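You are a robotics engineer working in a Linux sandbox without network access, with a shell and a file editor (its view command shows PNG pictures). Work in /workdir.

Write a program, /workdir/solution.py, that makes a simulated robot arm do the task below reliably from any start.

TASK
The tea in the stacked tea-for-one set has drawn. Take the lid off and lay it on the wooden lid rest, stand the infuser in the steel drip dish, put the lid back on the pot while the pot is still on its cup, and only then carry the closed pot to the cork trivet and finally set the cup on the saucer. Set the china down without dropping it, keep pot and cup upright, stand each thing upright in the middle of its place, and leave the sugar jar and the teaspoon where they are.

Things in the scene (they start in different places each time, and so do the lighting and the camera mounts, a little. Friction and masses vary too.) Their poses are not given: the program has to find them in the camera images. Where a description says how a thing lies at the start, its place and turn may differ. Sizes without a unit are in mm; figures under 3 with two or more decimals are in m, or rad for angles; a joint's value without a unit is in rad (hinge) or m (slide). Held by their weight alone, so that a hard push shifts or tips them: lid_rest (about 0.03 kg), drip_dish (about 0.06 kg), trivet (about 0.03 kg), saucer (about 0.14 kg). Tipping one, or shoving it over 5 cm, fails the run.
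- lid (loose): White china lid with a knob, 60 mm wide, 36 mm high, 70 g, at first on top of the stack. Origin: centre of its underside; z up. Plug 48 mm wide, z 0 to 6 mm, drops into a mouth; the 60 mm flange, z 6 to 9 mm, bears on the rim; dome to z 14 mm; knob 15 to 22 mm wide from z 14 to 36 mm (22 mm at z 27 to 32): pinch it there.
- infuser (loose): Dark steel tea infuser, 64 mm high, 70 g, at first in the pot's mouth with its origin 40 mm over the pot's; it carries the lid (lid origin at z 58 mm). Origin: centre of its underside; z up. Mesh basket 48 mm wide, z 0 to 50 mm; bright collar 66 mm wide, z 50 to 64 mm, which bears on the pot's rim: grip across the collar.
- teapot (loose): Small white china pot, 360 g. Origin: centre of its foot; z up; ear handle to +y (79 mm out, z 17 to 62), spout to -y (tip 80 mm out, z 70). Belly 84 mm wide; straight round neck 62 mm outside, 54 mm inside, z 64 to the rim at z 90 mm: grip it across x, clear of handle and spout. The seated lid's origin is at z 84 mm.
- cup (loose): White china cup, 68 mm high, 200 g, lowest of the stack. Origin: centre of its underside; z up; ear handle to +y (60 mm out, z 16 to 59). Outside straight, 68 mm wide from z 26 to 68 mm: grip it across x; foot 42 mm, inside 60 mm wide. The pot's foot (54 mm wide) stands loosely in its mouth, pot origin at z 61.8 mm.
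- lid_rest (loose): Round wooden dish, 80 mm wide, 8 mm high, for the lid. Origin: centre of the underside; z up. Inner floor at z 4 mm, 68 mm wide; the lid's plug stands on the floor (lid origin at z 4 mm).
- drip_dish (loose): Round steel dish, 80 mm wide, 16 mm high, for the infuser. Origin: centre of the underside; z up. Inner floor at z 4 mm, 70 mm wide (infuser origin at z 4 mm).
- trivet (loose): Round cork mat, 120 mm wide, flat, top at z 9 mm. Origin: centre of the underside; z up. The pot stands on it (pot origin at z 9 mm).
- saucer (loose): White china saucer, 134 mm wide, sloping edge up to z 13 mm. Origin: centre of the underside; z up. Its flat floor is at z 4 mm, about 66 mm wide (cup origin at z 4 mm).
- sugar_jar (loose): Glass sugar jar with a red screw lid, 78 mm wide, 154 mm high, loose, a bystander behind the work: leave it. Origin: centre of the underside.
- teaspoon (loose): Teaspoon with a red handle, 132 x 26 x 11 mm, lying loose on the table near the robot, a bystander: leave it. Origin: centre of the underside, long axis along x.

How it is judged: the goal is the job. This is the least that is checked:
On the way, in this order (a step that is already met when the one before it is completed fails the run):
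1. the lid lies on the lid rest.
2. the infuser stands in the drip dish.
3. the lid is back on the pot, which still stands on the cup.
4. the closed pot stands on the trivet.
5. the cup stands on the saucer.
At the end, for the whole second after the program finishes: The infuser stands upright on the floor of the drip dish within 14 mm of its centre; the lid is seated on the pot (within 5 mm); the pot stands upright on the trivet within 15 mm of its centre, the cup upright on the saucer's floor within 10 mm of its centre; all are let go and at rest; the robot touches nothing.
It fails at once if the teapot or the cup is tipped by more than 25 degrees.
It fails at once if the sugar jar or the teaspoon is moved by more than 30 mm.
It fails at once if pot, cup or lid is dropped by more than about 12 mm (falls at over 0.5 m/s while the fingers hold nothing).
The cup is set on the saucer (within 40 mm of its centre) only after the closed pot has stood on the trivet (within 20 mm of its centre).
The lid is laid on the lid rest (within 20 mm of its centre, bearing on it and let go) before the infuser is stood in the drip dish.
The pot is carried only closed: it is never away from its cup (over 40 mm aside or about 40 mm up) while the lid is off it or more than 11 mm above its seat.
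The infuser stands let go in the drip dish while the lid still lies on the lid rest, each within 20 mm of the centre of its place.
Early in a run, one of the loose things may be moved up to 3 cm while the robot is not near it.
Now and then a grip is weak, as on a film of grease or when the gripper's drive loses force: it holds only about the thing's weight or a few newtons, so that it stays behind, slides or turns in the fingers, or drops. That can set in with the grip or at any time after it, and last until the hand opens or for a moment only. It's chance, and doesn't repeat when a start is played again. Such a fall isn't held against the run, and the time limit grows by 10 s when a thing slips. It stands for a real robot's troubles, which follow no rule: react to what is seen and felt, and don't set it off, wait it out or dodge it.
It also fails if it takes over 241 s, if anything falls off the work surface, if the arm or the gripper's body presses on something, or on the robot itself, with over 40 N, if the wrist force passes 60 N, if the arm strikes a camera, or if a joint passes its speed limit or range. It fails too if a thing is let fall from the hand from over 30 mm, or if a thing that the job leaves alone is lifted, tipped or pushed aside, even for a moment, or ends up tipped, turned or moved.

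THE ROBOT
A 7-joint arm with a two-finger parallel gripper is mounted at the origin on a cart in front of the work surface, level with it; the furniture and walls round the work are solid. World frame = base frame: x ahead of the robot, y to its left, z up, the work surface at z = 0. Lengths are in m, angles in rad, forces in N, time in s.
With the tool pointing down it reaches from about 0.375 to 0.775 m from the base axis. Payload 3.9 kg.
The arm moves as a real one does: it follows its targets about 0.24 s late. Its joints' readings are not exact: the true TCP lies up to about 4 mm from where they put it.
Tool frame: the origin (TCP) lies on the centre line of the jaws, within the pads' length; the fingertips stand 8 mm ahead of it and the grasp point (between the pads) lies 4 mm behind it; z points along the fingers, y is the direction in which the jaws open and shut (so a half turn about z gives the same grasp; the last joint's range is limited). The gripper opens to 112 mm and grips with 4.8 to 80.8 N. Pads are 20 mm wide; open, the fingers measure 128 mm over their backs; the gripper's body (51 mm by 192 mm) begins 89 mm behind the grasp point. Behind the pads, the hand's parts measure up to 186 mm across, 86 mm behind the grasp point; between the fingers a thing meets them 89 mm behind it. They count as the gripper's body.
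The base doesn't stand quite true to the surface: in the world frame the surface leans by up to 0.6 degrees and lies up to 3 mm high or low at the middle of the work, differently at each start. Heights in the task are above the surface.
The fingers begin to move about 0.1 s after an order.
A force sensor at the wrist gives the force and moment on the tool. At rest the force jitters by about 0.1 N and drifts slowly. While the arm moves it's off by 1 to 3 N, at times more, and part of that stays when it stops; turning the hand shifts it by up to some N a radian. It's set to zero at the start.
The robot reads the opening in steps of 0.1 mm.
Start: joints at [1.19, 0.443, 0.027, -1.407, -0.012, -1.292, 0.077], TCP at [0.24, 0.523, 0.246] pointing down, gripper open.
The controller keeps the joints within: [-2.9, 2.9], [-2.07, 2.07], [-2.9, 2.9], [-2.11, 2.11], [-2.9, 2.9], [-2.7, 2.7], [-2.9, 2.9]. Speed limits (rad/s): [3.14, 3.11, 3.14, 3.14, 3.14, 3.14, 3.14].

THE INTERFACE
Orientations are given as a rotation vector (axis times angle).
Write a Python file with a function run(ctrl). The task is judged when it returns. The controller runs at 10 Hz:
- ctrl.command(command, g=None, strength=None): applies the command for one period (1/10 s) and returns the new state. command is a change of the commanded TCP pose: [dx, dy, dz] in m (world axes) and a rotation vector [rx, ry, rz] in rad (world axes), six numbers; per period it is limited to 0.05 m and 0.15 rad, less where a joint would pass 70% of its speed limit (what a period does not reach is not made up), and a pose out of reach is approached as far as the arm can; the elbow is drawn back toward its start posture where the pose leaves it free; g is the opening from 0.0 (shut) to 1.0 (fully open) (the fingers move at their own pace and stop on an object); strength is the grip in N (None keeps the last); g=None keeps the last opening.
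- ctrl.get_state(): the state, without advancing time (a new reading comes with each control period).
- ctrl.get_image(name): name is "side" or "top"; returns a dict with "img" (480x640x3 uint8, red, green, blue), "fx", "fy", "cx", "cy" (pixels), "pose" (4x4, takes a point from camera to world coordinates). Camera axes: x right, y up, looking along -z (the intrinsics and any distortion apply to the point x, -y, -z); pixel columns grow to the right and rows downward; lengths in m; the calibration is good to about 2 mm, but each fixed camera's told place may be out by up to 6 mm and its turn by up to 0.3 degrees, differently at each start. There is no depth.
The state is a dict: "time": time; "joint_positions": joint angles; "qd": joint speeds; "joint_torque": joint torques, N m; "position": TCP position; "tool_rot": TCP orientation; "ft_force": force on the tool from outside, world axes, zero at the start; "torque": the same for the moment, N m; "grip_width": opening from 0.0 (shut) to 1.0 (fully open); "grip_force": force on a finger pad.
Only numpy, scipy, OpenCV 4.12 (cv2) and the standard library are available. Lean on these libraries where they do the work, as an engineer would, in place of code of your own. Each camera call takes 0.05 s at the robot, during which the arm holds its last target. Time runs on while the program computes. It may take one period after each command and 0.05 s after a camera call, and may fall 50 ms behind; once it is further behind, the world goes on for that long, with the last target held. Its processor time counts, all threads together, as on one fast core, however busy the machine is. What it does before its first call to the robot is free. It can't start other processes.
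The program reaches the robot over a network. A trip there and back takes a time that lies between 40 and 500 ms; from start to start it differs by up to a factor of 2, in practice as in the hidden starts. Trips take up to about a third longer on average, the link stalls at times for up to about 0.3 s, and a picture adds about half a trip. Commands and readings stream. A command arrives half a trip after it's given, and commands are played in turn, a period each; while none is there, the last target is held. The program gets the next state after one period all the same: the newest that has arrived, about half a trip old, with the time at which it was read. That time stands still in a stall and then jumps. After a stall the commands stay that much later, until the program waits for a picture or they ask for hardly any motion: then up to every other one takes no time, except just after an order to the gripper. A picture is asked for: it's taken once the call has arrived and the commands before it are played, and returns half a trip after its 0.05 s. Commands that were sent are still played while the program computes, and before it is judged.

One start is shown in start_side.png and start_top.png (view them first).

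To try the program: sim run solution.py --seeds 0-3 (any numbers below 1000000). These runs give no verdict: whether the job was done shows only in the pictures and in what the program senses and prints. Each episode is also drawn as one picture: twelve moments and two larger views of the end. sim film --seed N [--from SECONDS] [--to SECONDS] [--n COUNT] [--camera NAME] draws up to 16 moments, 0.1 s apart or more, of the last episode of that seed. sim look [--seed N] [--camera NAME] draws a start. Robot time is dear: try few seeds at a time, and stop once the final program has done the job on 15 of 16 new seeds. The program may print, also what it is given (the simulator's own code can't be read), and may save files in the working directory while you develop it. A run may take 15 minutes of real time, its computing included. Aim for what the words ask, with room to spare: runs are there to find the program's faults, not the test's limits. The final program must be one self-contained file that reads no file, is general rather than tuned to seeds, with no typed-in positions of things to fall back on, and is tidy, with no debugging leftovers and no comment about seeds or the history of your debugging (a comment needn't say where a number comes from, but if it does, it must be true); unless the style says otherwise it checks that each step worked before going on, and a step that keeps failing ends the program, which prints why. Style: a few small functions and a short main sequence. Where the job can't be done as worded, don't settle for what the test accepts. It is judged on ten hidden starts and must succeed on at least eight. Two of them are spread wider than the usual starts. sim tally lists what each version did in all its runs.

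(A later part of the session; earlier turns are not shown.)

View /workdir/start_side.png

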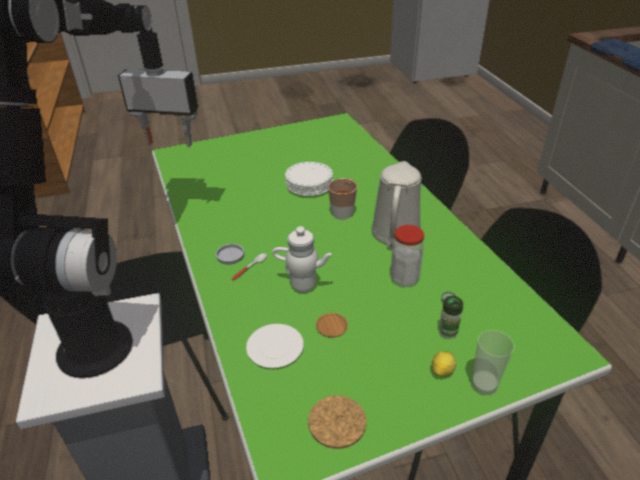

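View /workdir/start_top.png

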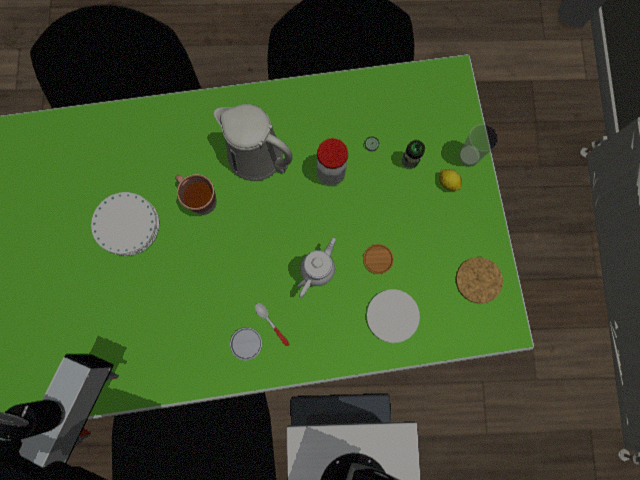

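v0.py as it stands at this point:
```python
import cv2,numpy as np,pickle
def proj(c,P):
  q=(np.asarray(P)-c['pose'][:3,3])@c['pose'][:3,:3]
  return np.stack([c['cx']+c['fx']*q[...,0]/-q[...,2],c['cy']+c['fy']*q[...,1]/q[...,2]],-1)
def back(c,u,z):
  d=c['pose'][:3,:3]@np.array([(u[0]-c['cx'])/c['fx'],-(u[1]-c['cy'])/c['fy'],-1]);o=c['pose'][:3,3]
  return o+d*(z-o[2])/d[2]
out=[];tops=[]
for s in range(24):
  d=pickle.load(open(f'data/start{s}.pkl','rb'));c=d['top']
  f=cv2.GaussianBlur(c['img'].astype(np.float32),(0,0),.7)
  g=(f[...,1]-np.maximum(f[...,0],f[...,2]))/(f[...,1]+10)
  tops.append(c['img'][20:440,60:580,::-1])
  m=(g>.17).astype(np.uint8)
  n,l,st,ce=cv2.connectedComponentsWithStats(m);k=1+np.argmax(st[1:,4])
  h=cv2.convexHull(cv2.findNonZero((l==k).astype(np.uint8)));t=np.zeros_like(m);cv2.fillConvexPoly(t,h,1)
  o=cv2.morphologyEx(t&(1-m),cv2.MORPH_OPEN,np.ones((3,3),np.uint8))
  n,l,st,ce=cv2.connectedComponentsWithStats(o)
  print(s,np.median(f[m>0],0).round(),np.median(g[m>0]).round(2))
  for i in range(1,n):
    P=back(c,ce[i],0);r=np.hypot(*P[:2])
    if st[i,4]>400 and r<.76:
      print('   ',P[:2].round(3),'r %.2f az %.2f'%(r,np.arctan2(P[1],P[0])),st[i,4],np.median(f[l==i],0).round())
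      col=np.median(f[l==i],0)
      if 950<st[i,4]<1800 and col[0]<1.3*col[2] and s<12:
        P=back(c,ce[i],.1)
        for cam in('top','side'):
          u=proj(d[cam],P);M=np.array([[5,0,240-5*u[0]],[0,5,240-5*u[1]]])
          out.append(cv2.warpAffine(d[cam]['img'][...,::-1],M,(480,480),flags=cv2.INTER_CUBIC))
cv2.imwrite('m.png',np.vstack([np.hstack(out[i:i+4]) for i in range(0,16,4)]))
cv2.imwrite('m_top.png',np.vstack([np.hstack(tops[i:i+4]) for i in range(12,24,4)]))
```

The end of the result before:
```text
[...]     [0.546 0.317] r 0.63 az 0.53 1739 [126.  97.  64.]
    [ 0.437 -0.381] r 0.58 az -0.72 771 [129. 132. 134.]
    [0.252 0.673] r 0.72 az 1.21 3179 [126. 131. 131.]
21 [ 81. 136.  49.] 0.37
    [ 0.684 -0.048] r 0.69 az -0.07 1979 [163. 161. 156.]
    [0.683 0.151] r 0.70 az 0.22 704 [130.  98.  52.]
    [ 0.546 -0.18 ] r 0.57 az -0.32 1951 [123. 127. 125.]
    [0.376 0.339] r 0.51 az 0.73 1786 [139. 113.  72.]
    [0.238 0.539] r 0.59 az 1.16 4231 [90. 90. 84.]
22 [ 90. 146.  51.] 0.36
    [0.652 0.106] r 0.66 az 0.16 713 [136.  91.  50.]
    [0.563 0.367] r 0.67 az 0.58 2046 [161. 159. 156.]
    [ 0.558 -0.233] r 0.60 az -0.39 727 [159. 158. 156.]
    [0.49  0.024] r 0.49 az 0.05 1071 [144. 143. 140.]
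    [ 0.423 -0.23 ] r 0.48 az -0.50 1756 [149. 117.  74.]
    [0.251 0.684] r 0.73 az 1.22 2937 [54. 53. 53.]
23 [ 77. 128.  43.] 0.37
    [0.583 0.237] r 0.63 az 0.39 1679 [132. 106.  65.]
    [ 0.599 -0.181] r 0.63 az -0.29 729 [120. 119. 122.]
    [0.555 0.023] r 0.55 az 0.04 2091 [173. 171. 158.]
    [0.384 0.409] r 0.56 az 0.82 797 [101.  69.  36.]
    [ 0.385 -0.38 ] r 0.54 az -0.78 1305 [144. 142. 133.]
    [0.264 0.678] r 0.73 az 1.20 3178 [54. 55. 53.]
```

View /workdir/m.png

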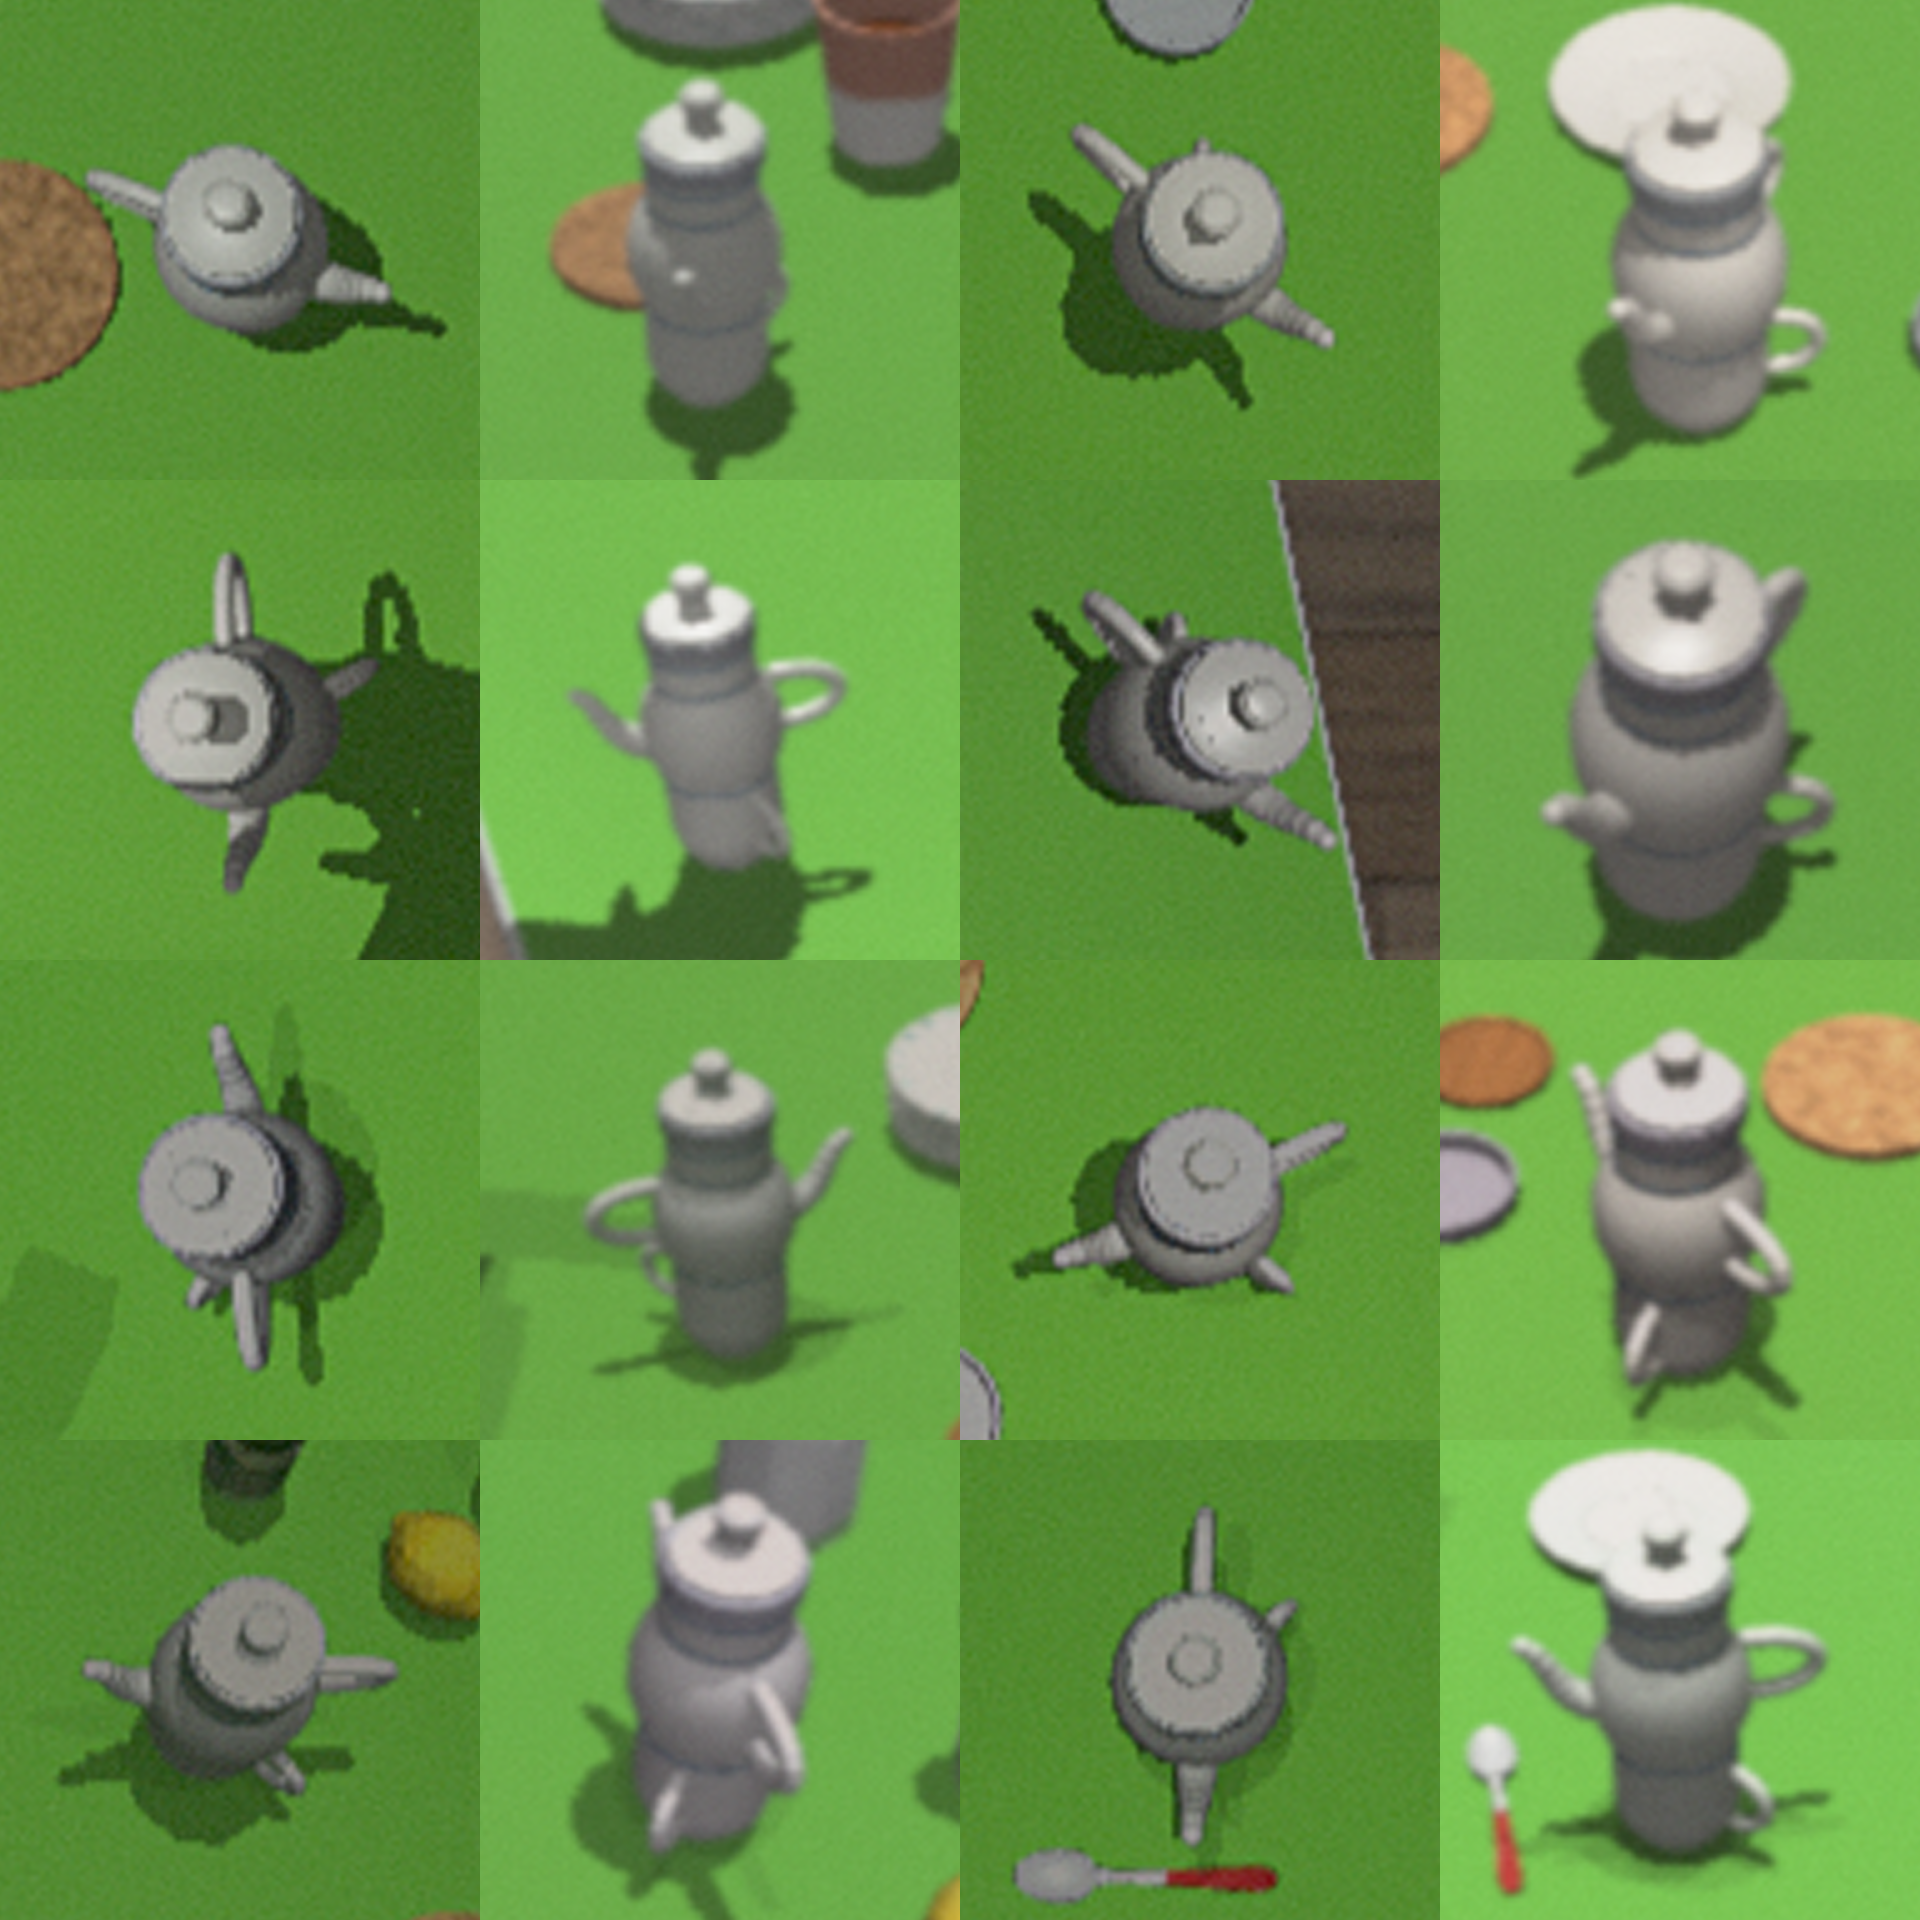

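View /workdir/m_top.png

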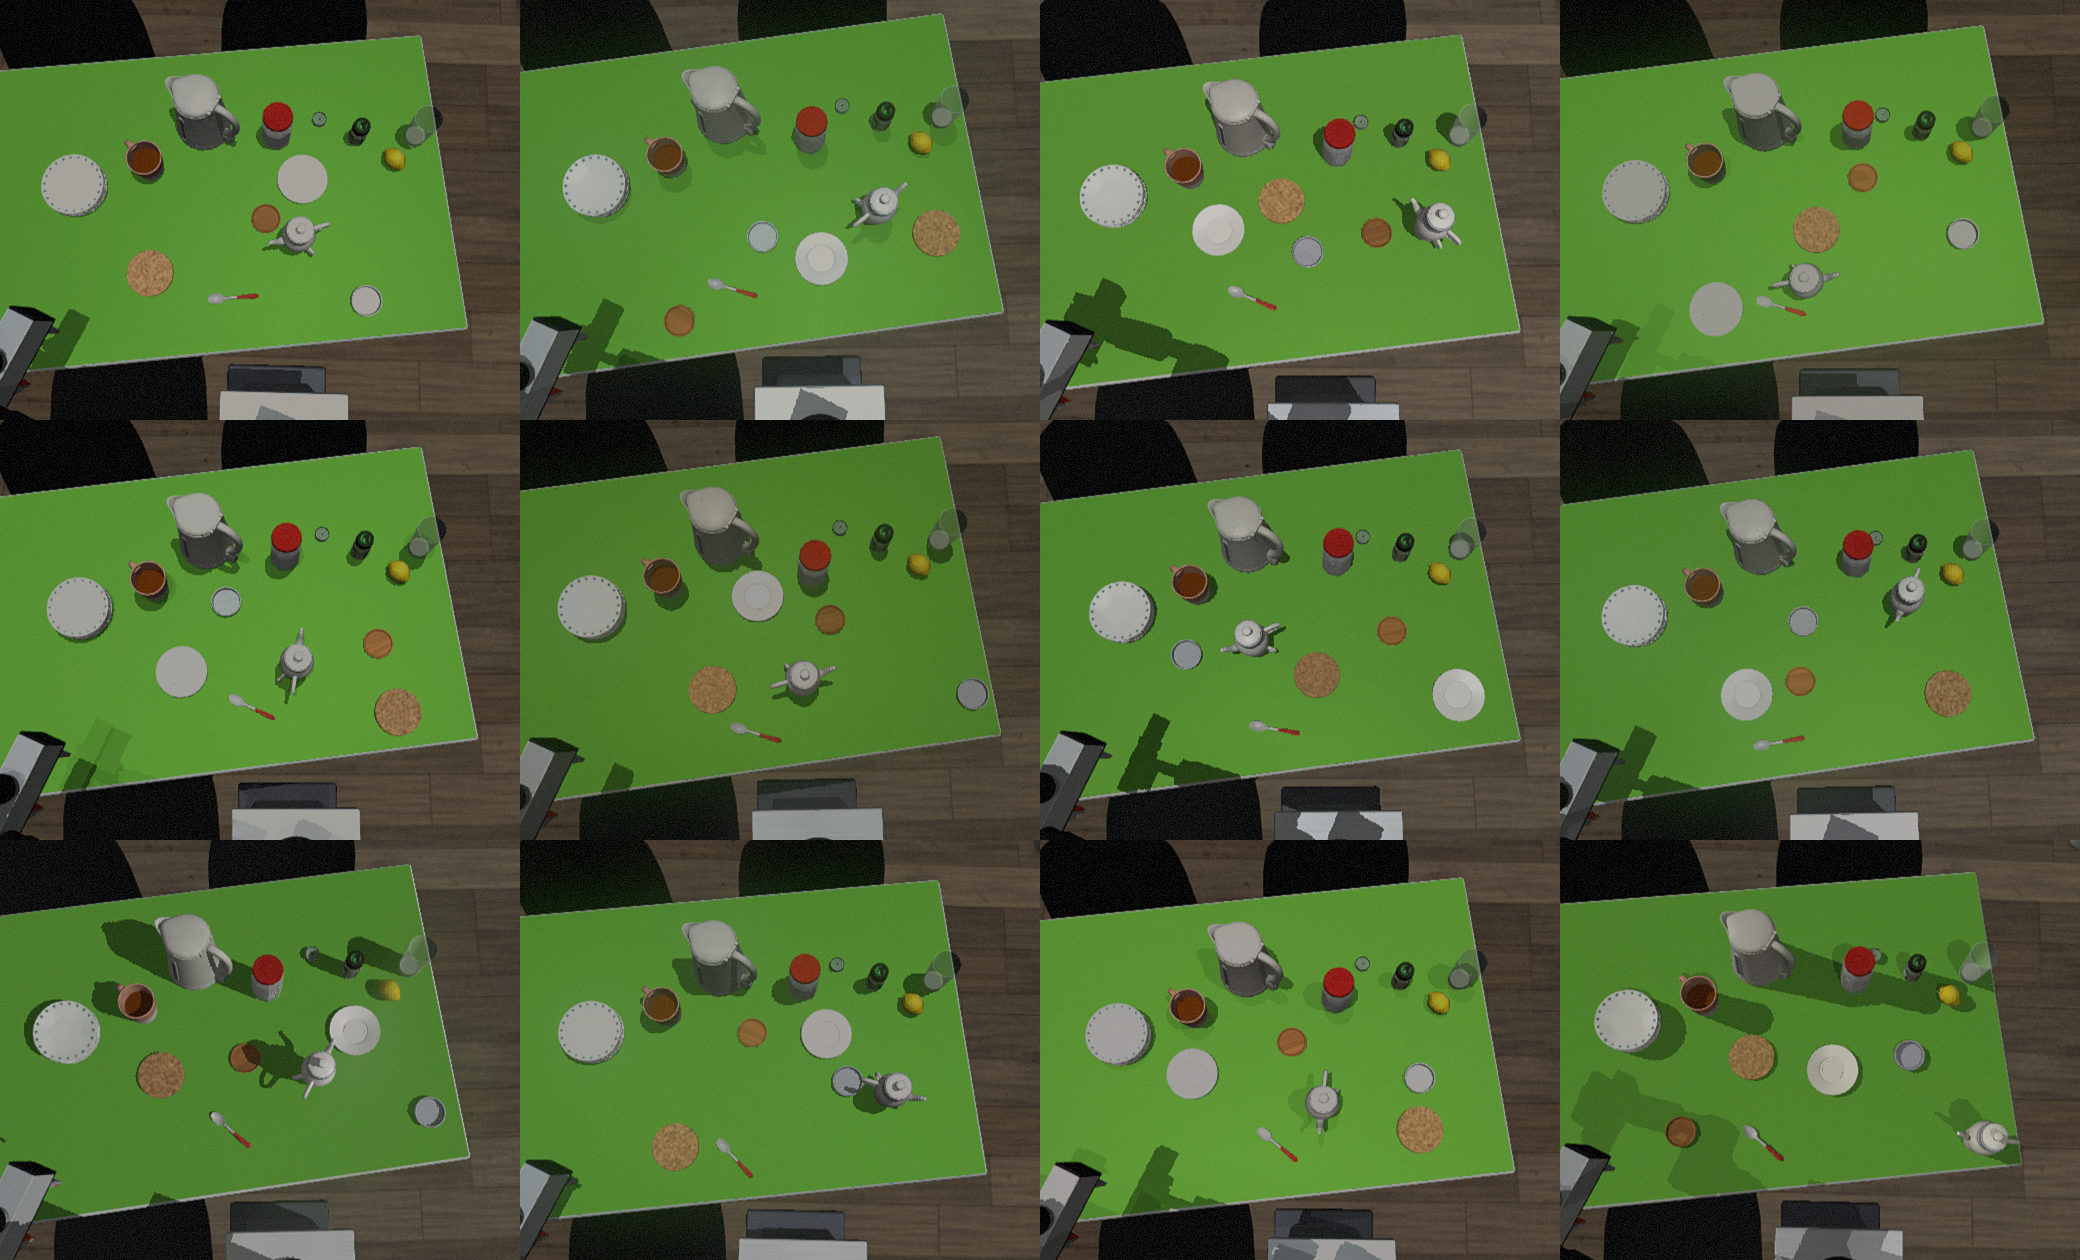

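```bash
cd /workdir; cat > vis.py <<'E'
import cv2
import numpy as np
from scipy import ndimage
from scipy.optimize import least_squares
from scipy.spatial.transform import Rotation
MM=1e-3
def turned(*profile):
    a = np.linspace(0, 2*np.pi, 48, endpoint=False)
    return MM*np.vstack([np.c_[r*np.cos(a), r*np.sin(a), np.full_like(a, z)] for z, r in profile])
LID=[turned((0,24),(6,24)),turned((6,30),(9,30),(14,10)),turned((14,7.5),(27,8)),turned((24,8),(27,11),(32,11),(36,7))]
INF=[turned((0,24),(50,24)),turned((50,33),(64,33))]
BELLY=[(0,27),(6,28),(14,35),(24,40.5),(35,42),(46,40.5),(56,36),(64,31)]
POT=[turned(*BELLY),turned((64,31),(90,31))]
CUPP=[(0,21),(5,23),(14,30),(26,34),(68,34)]
CUP=[turned(*CUPP)]
REST=[turned((0,39),(8,40))];DISH=[turned((0,38),(16,40))];TRIV=[turned((0,60),(9,60))];SAUC=[turned((0,36),(11,67),(13,67))]
def up(s,z): return [p+[0,0,z*MM] for p in s]
STACK=CUP+up(POT,61.8)+up(INF[1:],101.8)+up(LID[1:],159.8)
class View:
    def __init__(s,shot,fix=np.zeros(6)):
        s.img=shot['img']; s.rgb=cv2.GaussianBlur(shot['img'].astype(np.float32),(0,0),.6)
        s.f=np.array([shot['fx'],-shot['fy']]); s.c=np.array([shot['cx'],shot['cy']]); s.pose=shot['pose']; s.fix=fix
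        r,g,b=cv2.split(s.rgb)
        s.green=(g-np.maximum(r,b))/(g+10)>.17
        s.sat=(np.maximum(r,g)-b)/(np.maximum(r,g)+10)
        s.grey=(s.sat<.25)
        s.brown=~s.green&~s.grey&(r>g)
    def project(s,P,fix=None):
        fix=s.fix if fix is None else fix
        q=(P-s.pose[:3,3]-fix[:3])@(Rotation.from_rotvec(fix[3:]).as_matrix()@s.pose[:3,:3])
        return s.c+s.f*q[...,:2]/-q[...,2:]
def sample(im,uv):
    uv=uv.astype(np.float32)
    return cv2.remap(im.astype(np.float32,copy=False),uv[...,0],uv[...,1],cv2.INTER_LINEAR)
def outline(v,pieces):
    hulls=[]
    for p in pieces:
        uv=v.project(p); i=cv2.convexHull(uv.astype(np.float32),returnPoints=False)[:,0]; i=np.r_[i,i[0]]
        e=np.diff(uv[i],axis=0); L=np.hypot(*e.T); n=np.c_[e[:,1],-e[:,0]]/L[:,None]
        arc=np.r_[0,np.cumsum(L)]; t=np.arange(.5,arc[-1]); k=np.searchsorted(arc,t)-1
        P=p[i[k]]+((t-arc[k])/L[k])[:,None]*(p[i[k+1]]-p[i[k]])
        hulls.append((P,n[k],n,(n*uv[i[:-1]]).sum(1)))
    P=np.vstack([h[0] for h in hulls]);N=np.vstack([h[1] for h in hulls])
    o=v.project(P)+.3*N
    keep=np.all([(o@h[2].T-h[3]).max(1)>0 for h in hulls],0)
    return P[keep],N[keep]
MODE='mix'
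def edges(v,P,N,reach,colour='grey'):
    t=np.arange(-reach-2,reach+2.01,.25)
    uv=v.project(P)
    r,g,b=cv2.split(sample(v.rgb,uv[:,None]+t[None,:,None]*N[:,None]))
    if colour=='grey': top=np.maximum(r,g); ch=top-b; th=.25
    else: top=g; ch=g-(r+b)/2; th=.22
    out=ch/(top+10)>th
    cross=~out[:,8:-9]&out[:,9:-8]&~out[:,3:-14]&out[:,14:-3]
    k=8+np.argmin(np.where(cross,np.abs(t[8:-9]),99),1); ok=cross.any(1)
    rows=np.arange(len(P))[:,None]; w=k[:,None]+np.arange(-6,8)
    c=ch[rows,w]; rat=c/(top[rows,w]+10)
    ok&=(rat[:,-1]-rat[:,0]>.18)&(c[:,-1]-c[:,0]>10)
    def pos(c):
        a=np.clip((c-c[:,:1])/np.maximum(c[:,-1:]-c[:,:1],1e-3),0,1)
        return t[w[:,-1]]-.25*(a.sum(1)-.5)
    d={'lin':pos(c),'rat':pos(rat),'mix':(pos(c)+pos(rat))/2}[MODE]
    return ok,uv+d[:,None]*N
def fit(views,pieces,p0,colour='grey',zsig=.003):
    p=np.array(p0,float)
    for reach in (6,3,2):
        obs=[];tot=[]
        for v in views:
            P,N=outline(v,[q+p for q in pieces]); ok,E=edges(v,P,N,reach,colour); obs.append((v,P[ok]-p,N[ok],E[ok]));tot.append(len(P))
        def res(x): return [((v.project(P+x)-E)*N).sum(1) for v,P,N,E in obs]
        p=least_squares(lambda x:np.r_[np.concatenate(res(x)),(x[2]-p0[2])/zsig],p,loss='cauchy',f_scale=reach/5,x_scale=.001,max_nfev=10).x
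    return p,[ (np.abs(r)<.8).sum()/n for r,n in zip(res(p),tot)],res(p),obs
STEP=.003
GX,GY=np.meshgrid(np.arange(.15,.85,STEP),np.arange(-.7,.7,STEP),indexing='ij')
def candidates(v,colour,z,r,n=4):
    uv=v.project(np.dstack([GX,GY,np.full_like(GX,z)]))
    k=np.arange(-26,27)*STEP; d=np.hypot(*np.meshgrid(k,k))
    inner=(d<r-.003)*1.; ring=((d>r+.003)&(d<r+.011))*1.
    m=sample(getattr(v,colour),uv)
    sc=cv2.filter2D(m,-1,inner/inner.sum()-.7*ring/ring.sum())
    rr=np.hypot(GX,GY); sc[(rr<.33)|(rr>.79)]=0
    pk=np.argwhere((sc==ndimage.maximum_filter(sc,15))&(sc>.4))
    pk=sorted(map(tuple,pk),key=lambda i:-sc[i])[:n]
    return [(np.array([GX[i],GY[i],0]),sc[i]) for i in pk]
E
cat > v1.py <<'E'
from vis import *
import pickle,time
res={}
for s in range(24):
  d=pickle.load(open(f'data/start{s}.pkl','rb'));V=[View(d['top']),View(d['side'])]
  print(s);t=time.process_time()
  for name,sh,col,z,r in [('stack',STACK,'grey',.1,.042),('rest',REST,'brown',.008,.04),('dish',DISH,'grey',.016,.04),('triv',TRIV,'brown',.009,.06),('sauc',SAUC,'grey',.013,.067)]:
    o=[]
    for p,sc in candidates(V[0],col,z,r):
      a=[fit([v],sh,p,col,1e-5) for v in V]
      o.append((a[0][1][0]+a[1][1][0],sc,a))
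    o.sort(key=lambda x:-x[0]);a=o[0][2];res[s,name]=(a[0][0],a[1][0])
    print('  ',name,a[0][0][:2].round(4),((a[1][0]-a[0][0])[:2]*1e3).round(1),[('%.2f'%x[1],'%.2f'%x[2][0][1][0],'%.2f'%x[2][1][1][0]) for x in o],'bias',[np.median(b[2][0]).round(2) for b in a])
  print(time.process_time()-t)
pickle.dump(res,open('data/res.pkl','wb'))
E
python3 v1.py | sed "s/np.float64//g;s/'//g"
```

```text
0
   stack [0.5566 0.1695] [-7.2  4.1] [(0.89, 0.85, 0.88), (0.62, 0.38, 0.28), (0.94, 0.42, 0.09), (0.60, 0.26, 0.02)] bias [(-0.21), (-0.0)]
   rest [ 0.4036 -0.2048] [-5.7  4.6] [(1.00, 0.94, 0.53), (0.57, 0.23, 0.23), (0.73, 0.13, 0.11), (0.61, 0.12, 0.10)] bias [(0.46), (0.56)]
   dish [ 0.4261 -0.086 ] [-5.7  2.8] [(1.00, 1.00, 0.96), (0.67, 0.60, 0.57), (0.71, 0.34, 0.33), (0.60, 0.18, 0.00)] bias [(-0.05), (0.25)]
   triv [0.5551 0.2989] [-5.6  6. ] [(1.00, 0.99, 0.46), (0.47, 0.13, 0.13), (0.53, 0.11, 0.08), (0.52, 0.00, 0.00)] bias [(0.21), (0.14)]
   sauc [ 0.6155 -0.2071] [-7.   1.4] [(1.00, 1.00, 1.00), (0.55, 0.16, 0.18), (0.58, 0.24, 0.00), (0.65, 0.14, 0.07)] bias [(-0.11), (-0.27)]
0.7431551219999999
1
   stack [ 0.5078 -0.0418] [  6.1 -13.6] [(0.93, 0.88, 0.47), (0.94, 0.33, 0.10), (0.63, 0.28, 0.05), (0.62, 0.00, 0.00)] bias [(-0.18), (0.07)]
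   rest [ 0.5461 -0.2691] [ 6.  -9.1] [(1.00, 0.71, 0.53), (0.57, 0.22, 0.26), (0.57, 0.21, 0.27), (0.85, 0.13, 0.11)] bias [(0.38), (0.59)]
   dish [ 0.6553 -0.0429] [  6.  -15.4] [(1.00, 1.00, 0.70), (0.77, 0.43, 0.37), (0.58, 0.19, 0.13), (0.60, 0.18, 0.00)] bias [(-0.01), (0.29)]
   triv [0.3905 0.213 ] [  7.3 -10.1] [(1.00, 1.00, 0.96), (0.54, 0.11, 0.03), (0.53, 0.00, 0.00), (0.50, 0.00, 0.00)] bias [(0.17), (0.32)]
   sauc [0.547  0.1861] [  6.4 -13.9] [(1.00, 1.00, 0.76), (0.58, 0.24, 0.00), (0.65, 0.14, 0.07), (0.55, 0.10, 0.07)] bias [(-0.1), (-0.12)]
0.4892296850000002
2
   stack [0.3606 0.3981] [-2.8  9.5] [(0.78, 0.85, 0.85), (0.60, 0.32, 0.26), (0.94, 0.35, 0.17), (0.61, 0.00, 0.00)] bias [(0.18), (0.1)]
   rest [0.5549 0.1626] [-1.  10.3] [(1.00, 1.00, 0.58), (0.58, 0.21, 0.21), (0.61, 0.13, 0.11), (0.78, 0.13, 0.11)] bias [(0.26), (0.57)]
   dish [ 0.5461 -0.2359] [-0.4  3.6] [(1.00, 1.00, 1.00), (0.66, 0.60, 0.62), (0.70, 0.44, 0.44), (0.58, 0.18, 0.13)] bias [(-0.14), (0.22)]
   triv [ 0.651 -0.114] [-1.1  5.5] [(1.00, 1.00, 1.00), (0.56, 0.11, 0.08), (0.56, 0.11, 0.08), (0.55, 0.00, 0.00)] bias [(0.17), (0.29)]
   sauc [0.5554 0.0107] [-2.1  4.1] [(1.00, 1.00, 0.71), (0.60, 0.21, 0.19), (0.58, 0.24, 0.03), (0.65, 0.17, 0.07)] bias [(-0.3), (-0.42)]
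0.5219291570000002
3
   stack [ 0.441  -0.3598] [ 1.3 -2.1] [(0.71, 0.73, 0.80), (0.94, 0.39, 0.17), (0.61, 0.27, 0.01), (0.60, 0.25, 0.01)] bias [(0.14), (0.04)]
   rest [0.4925 0.0395] [1.4 0.6] [(0.99, 0.67, 0.51), (0.57, 0.20, 0.24), (0.58, 0.21, 0.23), (0.64, 0.12, 0.11)] bias [(0.58), (0.79)]
   dish [ 0.5628 -0.1046] [ 2.5 -0.3] [(1.00, 1.00, 0.68), (0.68, 0.56, 0.61), (0.65, 0.40, 0.07), (0.60, 0.21, 0.00)] bias [(-0.03), (0.39)]
   triv [0.6735 0.0762] [1.8 0.5] [(1.00, 1.00, 0.58), (0.46, 0.14, 0.14), (0.47, 0.11, 0.09), (0.46, 0.00, 0.00)] bias [(0.31), (0.51)]
   sauc [0.5363 0.2487] [ 2.  -7.4] [(1.00, 1.00, 1.00), (0.60, 0.24, 0.06), (0.64, 0.15, 0.08), (0.57, 0.22, 0.00)] bias [(-0.09), (-0.21)]
0.5116158309999999
4
   stack [0.4399 0.3684] [0.5 3.1] [(0.80, 0.85, 0.76), (0.94, 0.29, 0.01), (0.60, 0.26, 0.03), (0.62, 0.00, 0.00)] bias [(0.07), (0.1)]
   rest [0.574  0.2204] [4.  3.8] [(0.99, 0.89, 0.53), (0.58, 0.22, 0.29), (0.58, 0.22, 0.24), (0.84, 0.13, 0.12)] bias [(0.45), (0.53)]
   dish [ 0.574  -0.3155] [ 6.  -2.5] [(1.00, 1.00, 0.83), (0.63, 0.54, 0.61), (0.69, 0.45, 0.38), (0.60, 0.20, 0.00)] bias [(0.07), (0.27)]
   triv [0.4223 0.093 ] [3.1 2.6] [(1.00, 1.00, 0.61), (0.48, 0.25, 0.19), (0.53, 0.10, 0.10), (0.50, 0.00, 0.00)] bias [(0.27), (0.26)]
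   sauc [ 0.5973 -0.1232] [ 4.6 -2.1] [(1.00, 1.00, 1.00), (0.59, 0.18, 0.18), (0.63, 0.17, 0.07), (0.57, 0.23, 0.00)] bias [(0.02), (-0.21)]
0.5369735610000004
5
   stack [ 0.5212 -0.0158] [-0.6  1.8] [(0.89, 0.82, 0.76), (0.92, 0.38, 0.15), (0.62, 0.00, 0.00), (0.62, 0.00, 0.00)] bias [(0.12), (0.09)]
   rest [0.4678 0.2255] [-2.  11.5] [(0.99, 0.67, 0.53), (0.60, 0.62, 0.29), (0.59, 0.13, 0.10), (0.81, 0.13, 0.09)] bias [(0.47), (0.57)]
   dish [0.425  0.1232] [-1.6  4.2] [(1.00, 1.00, 0.69), (0.62, 0.55, 0.57), (0.74, 0.43, 0.30), (0.59, 0.19, 0.00)] bias [(-0.03), (0.32)]
   triv [0.669  0.1485] [0.3 7.5] [(1.00, 1.00, 1.00), (0.49, 0.11, 0.08), (0.55, 0.10, 0.03), (0.52, 0.00, 0.00)] bias [(0.31), (0.27)]
   sauc [ 0.3687 -0.2298] [-0.6 -3.5] [(0.99, 1.00, 1.00), (0.53, 0.15, 0.14), (0.65, 0.18, 0.07), (0.57, 0.24, 0.00)] bias [(0.12), (-0.26)]
0.6375200410000001
6
   stack [ 0.6784 -0.1611] [3.  9.1] [(0.74, 0.78, 0.65), (0.93, 0.38, 0.16), (0.59, 0.27, 0.00), (0.59, 0.17, 0.02)] bias [(-0.07), (-0.05)]
   rest [0.4451 0.4067] [ 7.2 17.5] [(1.00, 0.99, 0.54), (0.58, 0.23, 0.22), (0.57, 0.22, 0.19), (0.83, 0.12, 0.11)] bias [(0.44), (0.47)]
   dish [0.5174 0.0969] [ 6.2 11.7] [(1.00, 1.00, 1.00), (0.61, 0.57, 0.35), (0.67, 0.35, 0.31), (0.70, 0.46, 0.02)] bias [(-0.14), (0.31)]
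   triv [ 0.5194 -0.2917] [ 3.5 11.1] [(1.00, 1.00, 0.72), (0.47, 0.14, 0.17), (0.47, 0.14, 0.16), (0.50, 0.00, 0.09)] bias [(0.29), (0.27)]
   sauc [ 0.4512 -0.0845] [4.3 9.8] [(1.00, 1.00, 1.00), (0.66, 0.32, 0.06), (0.63, 0.20, 0.07), (0.57, 0.26, 0.00)] bias [(-0.11), (-0.32)]
0.6492109260000003
7
   stack [0.4481 0.1132] [-5.6  3. ] [(0.92, 0.85, 0.47), (0.94, 0.35, 0.14), (0.62, 0.02, 0.00), (0.62, 0.02, 0.00)] bias [(0.13), (0.25)]
   rest [ 0.453  -0.2169] [-6.9  4.3] [(1.00, 0.70, 0.52), (0.58, 0.23, 0.25), (0.57, 0.22, 0.24), (0.88, 0.14, 0.11)] bias [(0.53), (0.58)]
   dish [0.6412 0.0161] [-4.4  7.2] [(1.00, 1.00, 0.62), (0.67, 0.54, 0.50), (0.88, 0.35, 0.42), (0.60, 0.20, 0.00)] bias [(-0.04), (0.34)]
   triv [ 0.6204 -0.1876] [-5.5  4.1] [(1.00, 1.00, 0.59), (0.49, 0.10, 0.09), (0.50, 0.10, 0.08), (0.50, 0.10, 0.00)] bias [(0.32), (0.32)]
   sauc [0.4749 0.3941] [-5.2  8.6] [(1.00, 1.00, 0.61), (0.64, 0.18, 0.08), (0.58, 0.25, 0.00), (0.55, 0.09, 0.00)] bias [(-0.23), (-0.13)]
0.6806348239999993
8
   stack [ 0.6026 -0.1168] [ 1.7 -6.4] [(0.73, 0.81, 0.58), (0.64, 0.37, 0.04), (0.94, 0.32, 0.09), (0.60, 0.00, 0.00)] bias [(-0.09), (0.25)]
   rest [0.4765 0.0349] [ 1.4 -2.5] [(1.00, 0.81, 0.52), (0.57, 0.22, 0.19), (0.79, 0.14, 0.11), (0.58, 0.12, 0.11)] bias [(0.44), (0.66)]
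   dish [0.6675 0.0558] [ 0.9 -9.5] [(1.00, 1.00, 0.60), (0.69, 0.44, 0.12), (0.61, 0.19, 0.00), (0.55, 0.12, 0.04)] bias [(-0.05), (-0.03)]
   triv [ 0.4043 -0.3573] [ 2.1 -3.1] [(1.00, 1.00, 0.65), (0.47, 0.14, 0.14), (0.54, 0.10, 0.01), (0.53, 0.00, 0.00)] bias [(0.25), (0.31)]
   sauc [0.398  0.2436] [ 1.7 -9. ] [(1.00, 1.00, 1.00), (0.63, 0.25, 0.04), (0.58, 0.26, 0.00), (0.65, 0.13, 0.08)] bias [(-0.05), (-0.23)]
0.8704331669999998
9
   stack [ 0.4679 -0.0732] [-12.    1.4] [(0.92, 0.87, 0.76), (0.61, 0.27, 0.27), (0.94, 0.37, 0.13), (0.60, 0.34, 0.00)] bias [(-0.03), (0.07)]
   rest [0.4142 0.4181] [-16.5   9.2] [(1.00, 0.81, 0.51), (0.57, 0.22, 0.29), (0.57, 0.23, 0.21), (0.74, 0.13, 0.11)] bias [(0.44), (0.73)]
   dish [ 0.5015 -0.2913] [-10.8   1.6] [(1.00, 1.00, 0.71), (0.69, 0.55, 0.62), (0.77, 0.34, 0.27), (0.60, 0.11, 0.00)] bias [(-0.06), (0.22)]
   triv [0.4891 0.0734] [-13.6   2.3] [(1.00, 1.00, 0.51), (0.47, 0.14, 0.19), (0.48, 0.10, 0.08), (0.63, 0.10, 0.00)] bias [(0.18), (0.23)]
   sauc [ 0.6348 -0.0806] [-12.7   1. ] [(1.00, 1.00, 1.00), (0.67, 0.21, 0.06), (0.58, 0.24, 0.00), (0.54, 0.08, 0.00)] bias [(-0.16), (-0.11)]
0.9383353920000008
10
   stack [ 0.4888 -0.3807] [0.3 2.7] [(0.70, 0.59, 0.84), (0.62, 0.34, 0.26), (0.93, 0.37, 0.15), (0.62, 0.06, 0.02)] bias [(-0.05), (-0.06)]
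   rest [0.6917 0.1639] [ 1.5 13.6] [(1.00, 0.89, 0.56), (0.57, 0.20, 0.27), (0.57, 0.21, 0.22), (0.77, 0.12, 0.11)] bias [(0.37), (0.61)]
   dish [0.5361 0.0563] [ 0.2 13.5] [(1.00, 1.00, 0.60), (0.64, 0.60, 0.63), (0.55, 0.21, 0.29), (0.67, 0.36, 0.08)] bias [(-0.03), (0.37)]
   triv [0.6728 0.0117] [-0.4  9. ] [(1.00, 1.00, 0.99), (0.60, 0.11, 0.07), (0.55, 0.00, 0.00), (0.54, 0.00, 0.00)] bias [(0.25), (0.35)]
   sauc [0.407  0.3923] [-2.7 12.4] [(1.00, 1.00, 0.75), (0.55, 0.19, 0.07), (0.65, 0.16, 0.07), (0.56, 0.19, 0.00)] bias [(-0.21), (-0.32)]
0.9377018100000001
11
   stack [0.3438 0.3646] [6.8 2.7] [(0.89, 0.91, 0.97), (0.95, 0.29, 0.17), (0.60, 0.19, 0.00), (0.59, 0.01, 0.00)] bias [(0.07), (0.1)]
   rest [ 0.4681 -0.2064] [10.6  0.2] [(1.00, 0.87, 0.57), (0.83, 0.59, 0.00), (0.57, 0.22, 0.24), (0.63, 0.12, 0.12)] bias [(0.43), (0.25)]
   dish [ 0.6188 -0.2163] [11.7  4.6] [(1.00, 1.00, 1.00), (0.64, 0.59, 0.62), (0.73, 0.46, 0.35), (0.60, 0.21, 0.00)] bias [(-0.04), (0.22)]
   triv [ 0.5519 -0.009 ] [9.8 4.4] [(1.00, 1.00, 0.98), (0.57, 0.23, 0.14), (0.57, 0.21, 0.15), (0.57, 0.15, 0.14)] bias [(0.22), (0.35)]
   sauc [0.413  0.0885] [8.6 3.2] [(1.00, 1.00, 1.00), (0.58, 0.25, 0.00), (0.60, 0.09, 0.08), (0.56, 0.10, 0.07)] bias [(-0.16), (-0.16)]
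0.8688007019999997
12
   stack [ 0.5343 -0.019 ] [-5.4  0.5] [(0.88, 0.82, 0.73), (0.95, 0.38, 0.07), (0.62, 0.01, 0.00), (0.62, 0.00, 0.00)] bias [(0.19), (0.07)]
   rest [0.5912 0.0628] [-8.6 -0.4] [(1.00, 0.72, 0.36), (0.57, 0.21, 0.28), (0.57, 0.22, 0.25), (0.83, 0.12, 0.11)] bias [(0.55), (0.09)]
   dish [ 0.3826 -0.2004] [-4.2 -2.6] [(1.00, 1.00, 0.70), (0.72, 0.41, 0.15), (0.60, 0.20, 0.00), (0.57, 0.12, 0.00)] bias [(-0.12), (0.23)]
   triv [0.4403 0.3572] [-9.  -1.1] [(1.00, 1.00, 0.72), (0.46, 0.17, 0.25), (0.46, 0.16, 0.25), (0.55, 0.10, 0.00)] bias [(0.25), (0.3)]
   sauc [ 0.7006 -0.0333] [-5.7  1.3] [(1.00, 1.00, 1.00), (0.58, 0.26, 0.00), (0.66, 0.18, 0.07), (0.54, 0.14, 0.09)] bias [(-0.17), (-0.22)]
0.8721687760000005
13
   stack [ 0.584  -0.1511] [-6.8 -0.7] [(0.82, 0.85, 0.82), (0.57, 0.32, 0.27), (0.93, 0.38, 0.10), (0.58, 0.02, 0.00)] bias [(-0.05), (-0.09)]
   rest [0.32  0.349] [-8.4  9.5] [(1.00, 1.00, 0.55), (0.58, 0.22, 0.23), (0.58, 0.22, 0.20), (0.69, 0.12, 0.11)] bias [(0.38), (0.35)]
   dish [0.5279 0.1368] [-7.3  1.6] [(1.00, 1.00, 1.00), (0.64, 0.60, 0.64), (0.71, 0.44, 0.03), (0.56, 0.12, 0.11)] bias [(-0.09), (0.33)]
   triv [ 0.5285 -0.3077] [-6.8  0.4] [(1.00, 1.00, 0.79), (0.47, 0.15, 0.18), (0.47, 0.14, 0.18), (0.48, 0.10, 0.09)] bias [(0.3), (0.29)]
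   sauc [ 0.4688 -0.0119] [-7.4 -1.3] [(1.00, 1.00, 0.75), (0.57, 0.07, 0.18), (0.63, 0.12, 0.08), (0.60, 0.18, 0.00)] bias [(-0.17), (-0.32)]
0.9579096929999995
14
   stack [ 0.5765 -0.2353] [-1.8 -9.4] [(0.69, 0.79, 0.87), (0.94, 0.34, 0.16), (0.63, 0.32, 0.03), (0.58, 0.25, 0.01)] bias [(-0.05), (-0.19)]
   rest [ 0.5693 -0.1087] [ -0.3 -11.3] [(1.00, 0.84, 0.40), (0.73, 0.12, 0.11), (0.60, 0.12, 0.10), (0.58, 0.00, 0.00)] bias [(0.46), (0.35)]
   dish [0.517  0.0689] [ -0.6 -12.6] [(1.00, 1.00, 0.68), (0.69, 0.60, 0.62), (0.62, 0.39, 0.40), (0.70, 0.44, 0.00)] bias [(-0.08), (0.27)]
   triv [0.6523 0.1375] [-1.3 -9.1] [(1.00, 1.00, 0.74), (0.56, 0.10, 0.01), (0.55, 0.00, 0.00), (0.53, 0.00, 0.00)] bias [(0.22), (0.33)]
   sauc [0.5736 0.2983] [ -1.8 -14.7] [(1.00, 1.00, 1.00), (0.67, 0.29, 0.09), (0.65, 0.14, 0.08), (0.58, 0.21, 0.00)] bias [(-0.15), (-0.31)]
0.8421915150000014
15
   stack [0.4221 0.1229] [-2.3 -7.2] [(0.92, 0.87, 0.72), (0.60, 0.30, 0.26), (0.93, 0.30, 0.17), (0.58, 0.27, 0.14)] bias [(0.24), (0.18)]
   rest [ 0.6983 -0.0203] [-2.3 -3.4] [(0.99, 0.68, 0.51), (0.57, 0.22, 0.28), (0.57, 0.22, 0.22), (0.74, 0.13, 0.12)] bias [(0.45), (0.77)]
   dish [ 0.5445 -0.2711] [-2.7 -8.7] [(1.00, 1.00, 0.69), (0.89, 0.39, 0.34), (0.55, 0.20, 0.27), (0.57, 0.16, 0.00)] bias [(0.08), (0.25)]
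   triv [0.5602 0.1015] [-0.8 -4.6] [(1.00, 1.00, 0.61), (0.56, 0.11, 0.08), (0.49, 0.10, 0.04), (0.47, 0.00, 0.00)] bias [(0.32), (0.4)]
   sauc [0.3602 0.3517] [-0.3 -6.2] [(1.00, 1.00, 0.84), (0.49, 0.12, 0.18), (0.69, 0.23, 0.00), (0.53, 0.12, 0.00)] bias [(0.07), (-0.26)]
0.6561797389999988
16
   stack [ 0.5043 -0.0066] [4.7 3.8] [(0.91, 0.82, 0.82), (0.95, 0.31, 0.12), (0.63, 0.30, 0.03), (0.60, 0.30, 0.02)] bias [(0.06), (-0.01)]
   rest [ 0.5659 -0.2273] [5.7 8. ] [(1.00, 1.00, 0.55), (0.57, 0.23, 0.21), (0.57, 0.21, 0.21), (0.84, 0.12, 0.12)] bias [(0.36), (0.33)]
   dish [0.6789 0.1736] [4.6 2.5] [(1.00, 1.00, 0.66), (0.60, 0.15, 0.63), (0.81, 0.39, 0.32), (0.60, 0.17, 0.00)] bias [(-0.07), (0.27)]
   triv [ 0.3864 -0.2714] [5.3 6.8] [(1.00, 1.00, 0.72), (0.48, 0.15, 0.14), (0.51, 0.10, 0.08), (0.52, 0.00, 0.00)] bias [(0.17), (0.28)]
   sauc [0.4917 0.2878] [ 4.  -0.1] [(1.00, 1.00, 1.00), (0.64, 0.21, 0.07), (0.58, 0.26, 0.00), (0.55, 0.10, 0.08)] bias [(-0.14), (-0.33)]
0.699537158
17
   stack [0.458  0.0333] [ 0.3 -9.6] [(0.91, 0.88, 0.98), (0.87, 0.20, 0.02), (0.58, 0.07, 0.02), (0.59, 0.00, 0.00)] bias [(0.06), (0.08)]
   rest [ 0.6171 -0.0439] [ 1.4 -4.6] [(0.99, 0.73, 0.52), (0.97, 0.59, 0.02), (0.57, 0.22, 0.28), (0.81, 0.12, 0.11)] bias [(0.52), (0.62)]
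   dish [ 0.4178 -0.3943] [  1.8 -11.3] [(0.99, 1.00, 0.99), (0.60, 0.56, 0.61), (0.85, 0.36, 0.39), (0.57, 0.18, 0.00)] bias [(0.15), (0.23)]
   triv [0.4423 0.2593] [ 1.8 -8.2] [(1.00, 1.00, 0.71), (0.57, 0.31, 0.21), (0.57, 0.27, 0.23), (0.57, 0.26, 0.23)] bias [(0.19), (0.16)]
   sauc [0.6816 0.1422] [-0.5 -9.8] [(1.00, 1.00, 0.66), (0.59, 0.18, 0.00), (0.54, 0.00, 0.00), (0.53, 0.00, 0.00)] bias [(-0.21), (-0.32)]
0.7537326499999999
18
   stack [0.5714 0.2155] [-2.2  7.1] [(0.81, 0.76, 0.53), (0.65, 0.37, 0.26), (0.95, 0.21, 0.15), (0.61, 0.21, 0.00)] bias [(0.12), (-0.19)]
   rest [ 0.6081 -0.1429] [0.3 4.8] [(1.00, 0.78, 0.56), (0.58, 0.24, 0.24), (0.70, 0.13, 0.11), (0.58, 0.12, 0.10)] bias [(0.48), (0.36)]
   dish [0.5504 0.3959] [-1.3 11.6] [(1.00, 1.00, 0.59), (0.65, 0.57, 0.63), (0.67, 0.49, 0.29), (0.60, 0.20, 0.00)] bias [(-0.03), (0.16)]
   triv [0.4944 0.0553] [-3.1  6.1] [(1.00, 1.00, 1.00), (0.57, 0.10, 0.09), (0.51, 0.11, 0.00), (0.54, 0.00, 0.00)] bias [(0.37), (0.31)]
   sauc [ 0.4384 -0.3053] [-3.5 -2.7] [(1.00, 1.00, 0.69), (0.59, 0.18, 0.17), (0.67, 0.19, 0.08), (0.58, 0.22, 0.00)] bias [(-0.03), (-0.22)]
0.9136354440000005
19
   stack [ 0.6813 -0.1363] [-1.3 -7.5] [(0.79, 0.81, 0.63), (0.93, 0.34, 0.16), (0.62, 0.29, 0.02), (0.61, 0.00, 0.00)] bias [(0.15), (0.05)]
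   rest [0.4866 0.1364] [-3.1 -2.5] [(1.00, 0.71, 0.52), (0.57, 0.22, 0.21), (0.62, 0.12, 0.12), (0.58, 0.12, 0.11)] bias [(0.42), (0.59)]
   dish [0.6441 0.1278] [-0.9 -3.5] [(1.00, 1.00, 0.99), (0.71, 0.42, 0.36), (0.61, 0.59, 0.14), (0.72, 0.44, 0.12)] bias [(-0.01), (0.34)]
   triv [ 0.4473 -0.2423] [-2.1 -8.9] [(1.00, 0.97, 0.61), (0.46, 0.14, 0.14), (0.54, 0.11, 0.01), (0.52, 0.00, 0.00)] bias [(0.39), (0.43)]
   sauc [0.4537 0.2746] [-3.1 -8.6] [(1.00, 1.00, 0.87), (0.60, 0.10, 0.22), (0.60, 0.16, 0.00), (0.53, 0.10, 0.00)] bias [(-0.01), (-0.26)]
0.9375517529999993
20
   stack [ 0.5393 -0.0814] [2.8 3. ] [(0.88, 0.85, 0.81), (0.59, 0.40, 0.26), (0.97, 0.29, 0.10), (0.61, 0.28, 0.01)] bias [(-0.16), (-0.28)]
   rest [0.5869 0.0976] [ 2.1 -2.1] [(1.00, 1.00, 0.49), (0.57, 0.23, 0.29), (0.57, 0.23, 0.24), (0.65, 0.14, 0.11)] bias [(0.26), (-0.06)]
   dish [ 0.4364 -0.3772] [4.  7.4] [(1.00, 1.00, 1.00), (0.64, 0.59, 0.62), (0.69, 0.39, 0.09), (0.60, 0.20, 0.00)] bias [(-0.1), (-0.15)]
   triv [0.5458 0.3167] [ 1.5 -2.7] [(1.00, 1.00, 0.83), (0.48, 0.15, 0.30), (0.48, 0.15, 0.30), (0.48, 0.14, 0.30)] bias [(0.02), (0.44)]
   sauc [ 0.6569 -0.193 ] [2.2 6.5] [(0.97, 0.89, 1.00), (0.61, 0.25, 0.00), (0.63, 0.16, 0.08), (0.56, 0.09, 0.09)] bias [(-0.36), (-0.11)]
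0.6332777329999999
21
   stack [ 0.5235 -0.204 ] [-11.4  -6. ] [(0.79, 0.81, 0.85), (0.60, 0.31, 0.27), (0.92, 0.39, 0.06), (0.61, 0.00, 0.00)] bias [(0.04), (0.01)]
   rest [0.6814 0.1502] [-12.6  -7.6] [(1.00, 1.00, 0.51), (0.57, 0.21, 0.30), (0.57, 0.22, 0.28), (0.88, 0.12, 0.11)] bias [(0.3), (0.68)]
   dish [ 0.5556 -0.1034] [-12.8 -10.6] [(0.97, 0.96, 0.17), (0.69, 0.42, 0.00), (0.61, 0.10, 0.00), (0.61, 0.09, 0.00)] bias [(-0.22), (-0.1)]
   triv [0.3762 0.3376] [-10.3  -8.3] [(1.00, 1.00, 0.63), (0.52, 0.10, 0.09), (0.52, 0.10, 0.09), (0.52, 0.10, 0.09)] bias [(0.12), (0.35)]
   sauc [ 0.6819 -0.047 ] [-14.4 -10.7] [(1.00, 1.00, 1.00), (0.58, 0.22, 0.15), (0.59, 0.22, 0.00), (0.54, 0.13, 0.00)] bias [(-0.33), (-0.0)]
0.6726618369999997
22
   stack [0.4809 0.027 ] [-1.6  4.5] [(0.92, 0.84, 0.79), (0.95, 0.34, 0.17), (0.60, 0.27, 0.01), (0.61, 0.01, 0.00)] bias [(0.01), (0.18)]
   rest [0.6493 0.1059] [0.5 8.2] [(1.00, 0.90, 0.54), (0.57, 0.21, 0.24), (0.57, 0.20, 0.22), (0.89, 0.13, 0.09)] bias [(0.35), (0.52)]
   dish [ 0.5564 -0.2298] [-0.5  3.6] [(1.00, 1.00, 0.74), (0.63, 0.58, 0.58), (0.84, 0.36, 0.35), (0.62, 0.05, 0.00)] bias [(-0.05), (0.19)]
   triv [ 0.4227 -0.2285] [-0.6  6.1] [(1.00, 1.00, 0.62), (0.52, 0.10, 0.09), (0.51, 0.00, 0.00), (0.48, 0.00, 0.00)] bias [(0.23), (0.25)]
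   sauc [0.5613 0.3645] [-2.8  2.5] [(1.00, 1.00, 1.00), (0.57, 0.28, 0.00), (0.65, 0.17, 0.07), (0.55, 0.10, 0.07)] bias [(-0.13), (-0.28)]
0.8689990079999994
23
   stack [ 0.3795 -0.3457] [-2.7  4.7] [(0.78, 0.89, 0.81), (0.64, 0.42, 0.29), (0.97, 0.31, 0.18), (0.61, 0.30, 0.00)] bias [(-0.12), (-0.05)]
   rest [0.3835 0.407 ] [-9.8  8.2] [(1.00, 0.98, 0.50), (0.57, 0.22, 0.29), (0.83, 0.12, 0.12), (0.59, 0.12, 0.10)] bias [(0.45), (0.8)]
   dish [ 0.5964 -0.1787] [-3.8  7.5] [(1.00, 1.00, 1.00), (0.62, 0.58, 0.63), (0.70, 0.46, 0.10), (0.69, 0.42, 0.08)] bias [(-0.19), (0.21)]
   triv [0.5819 0.2361] [-7.2  6.4] [(1.00, 1.00, 1.00), (0.54, 0.11, 0.08), (0.53, 0.00, 0.00), (0.49, 0.00, 0.00)] bias [(0.08), (0.34)]
   sauc [0.5532 0.0231] [-6.   5.4] [(1.00, 1.00, 1.00), (0.61, 0.36, 0.02), (0.59, 0.25, 0.00), (0.66, 0.16, 0.07)] bias [(-0.36), (-0.33)]
0.875134954
```

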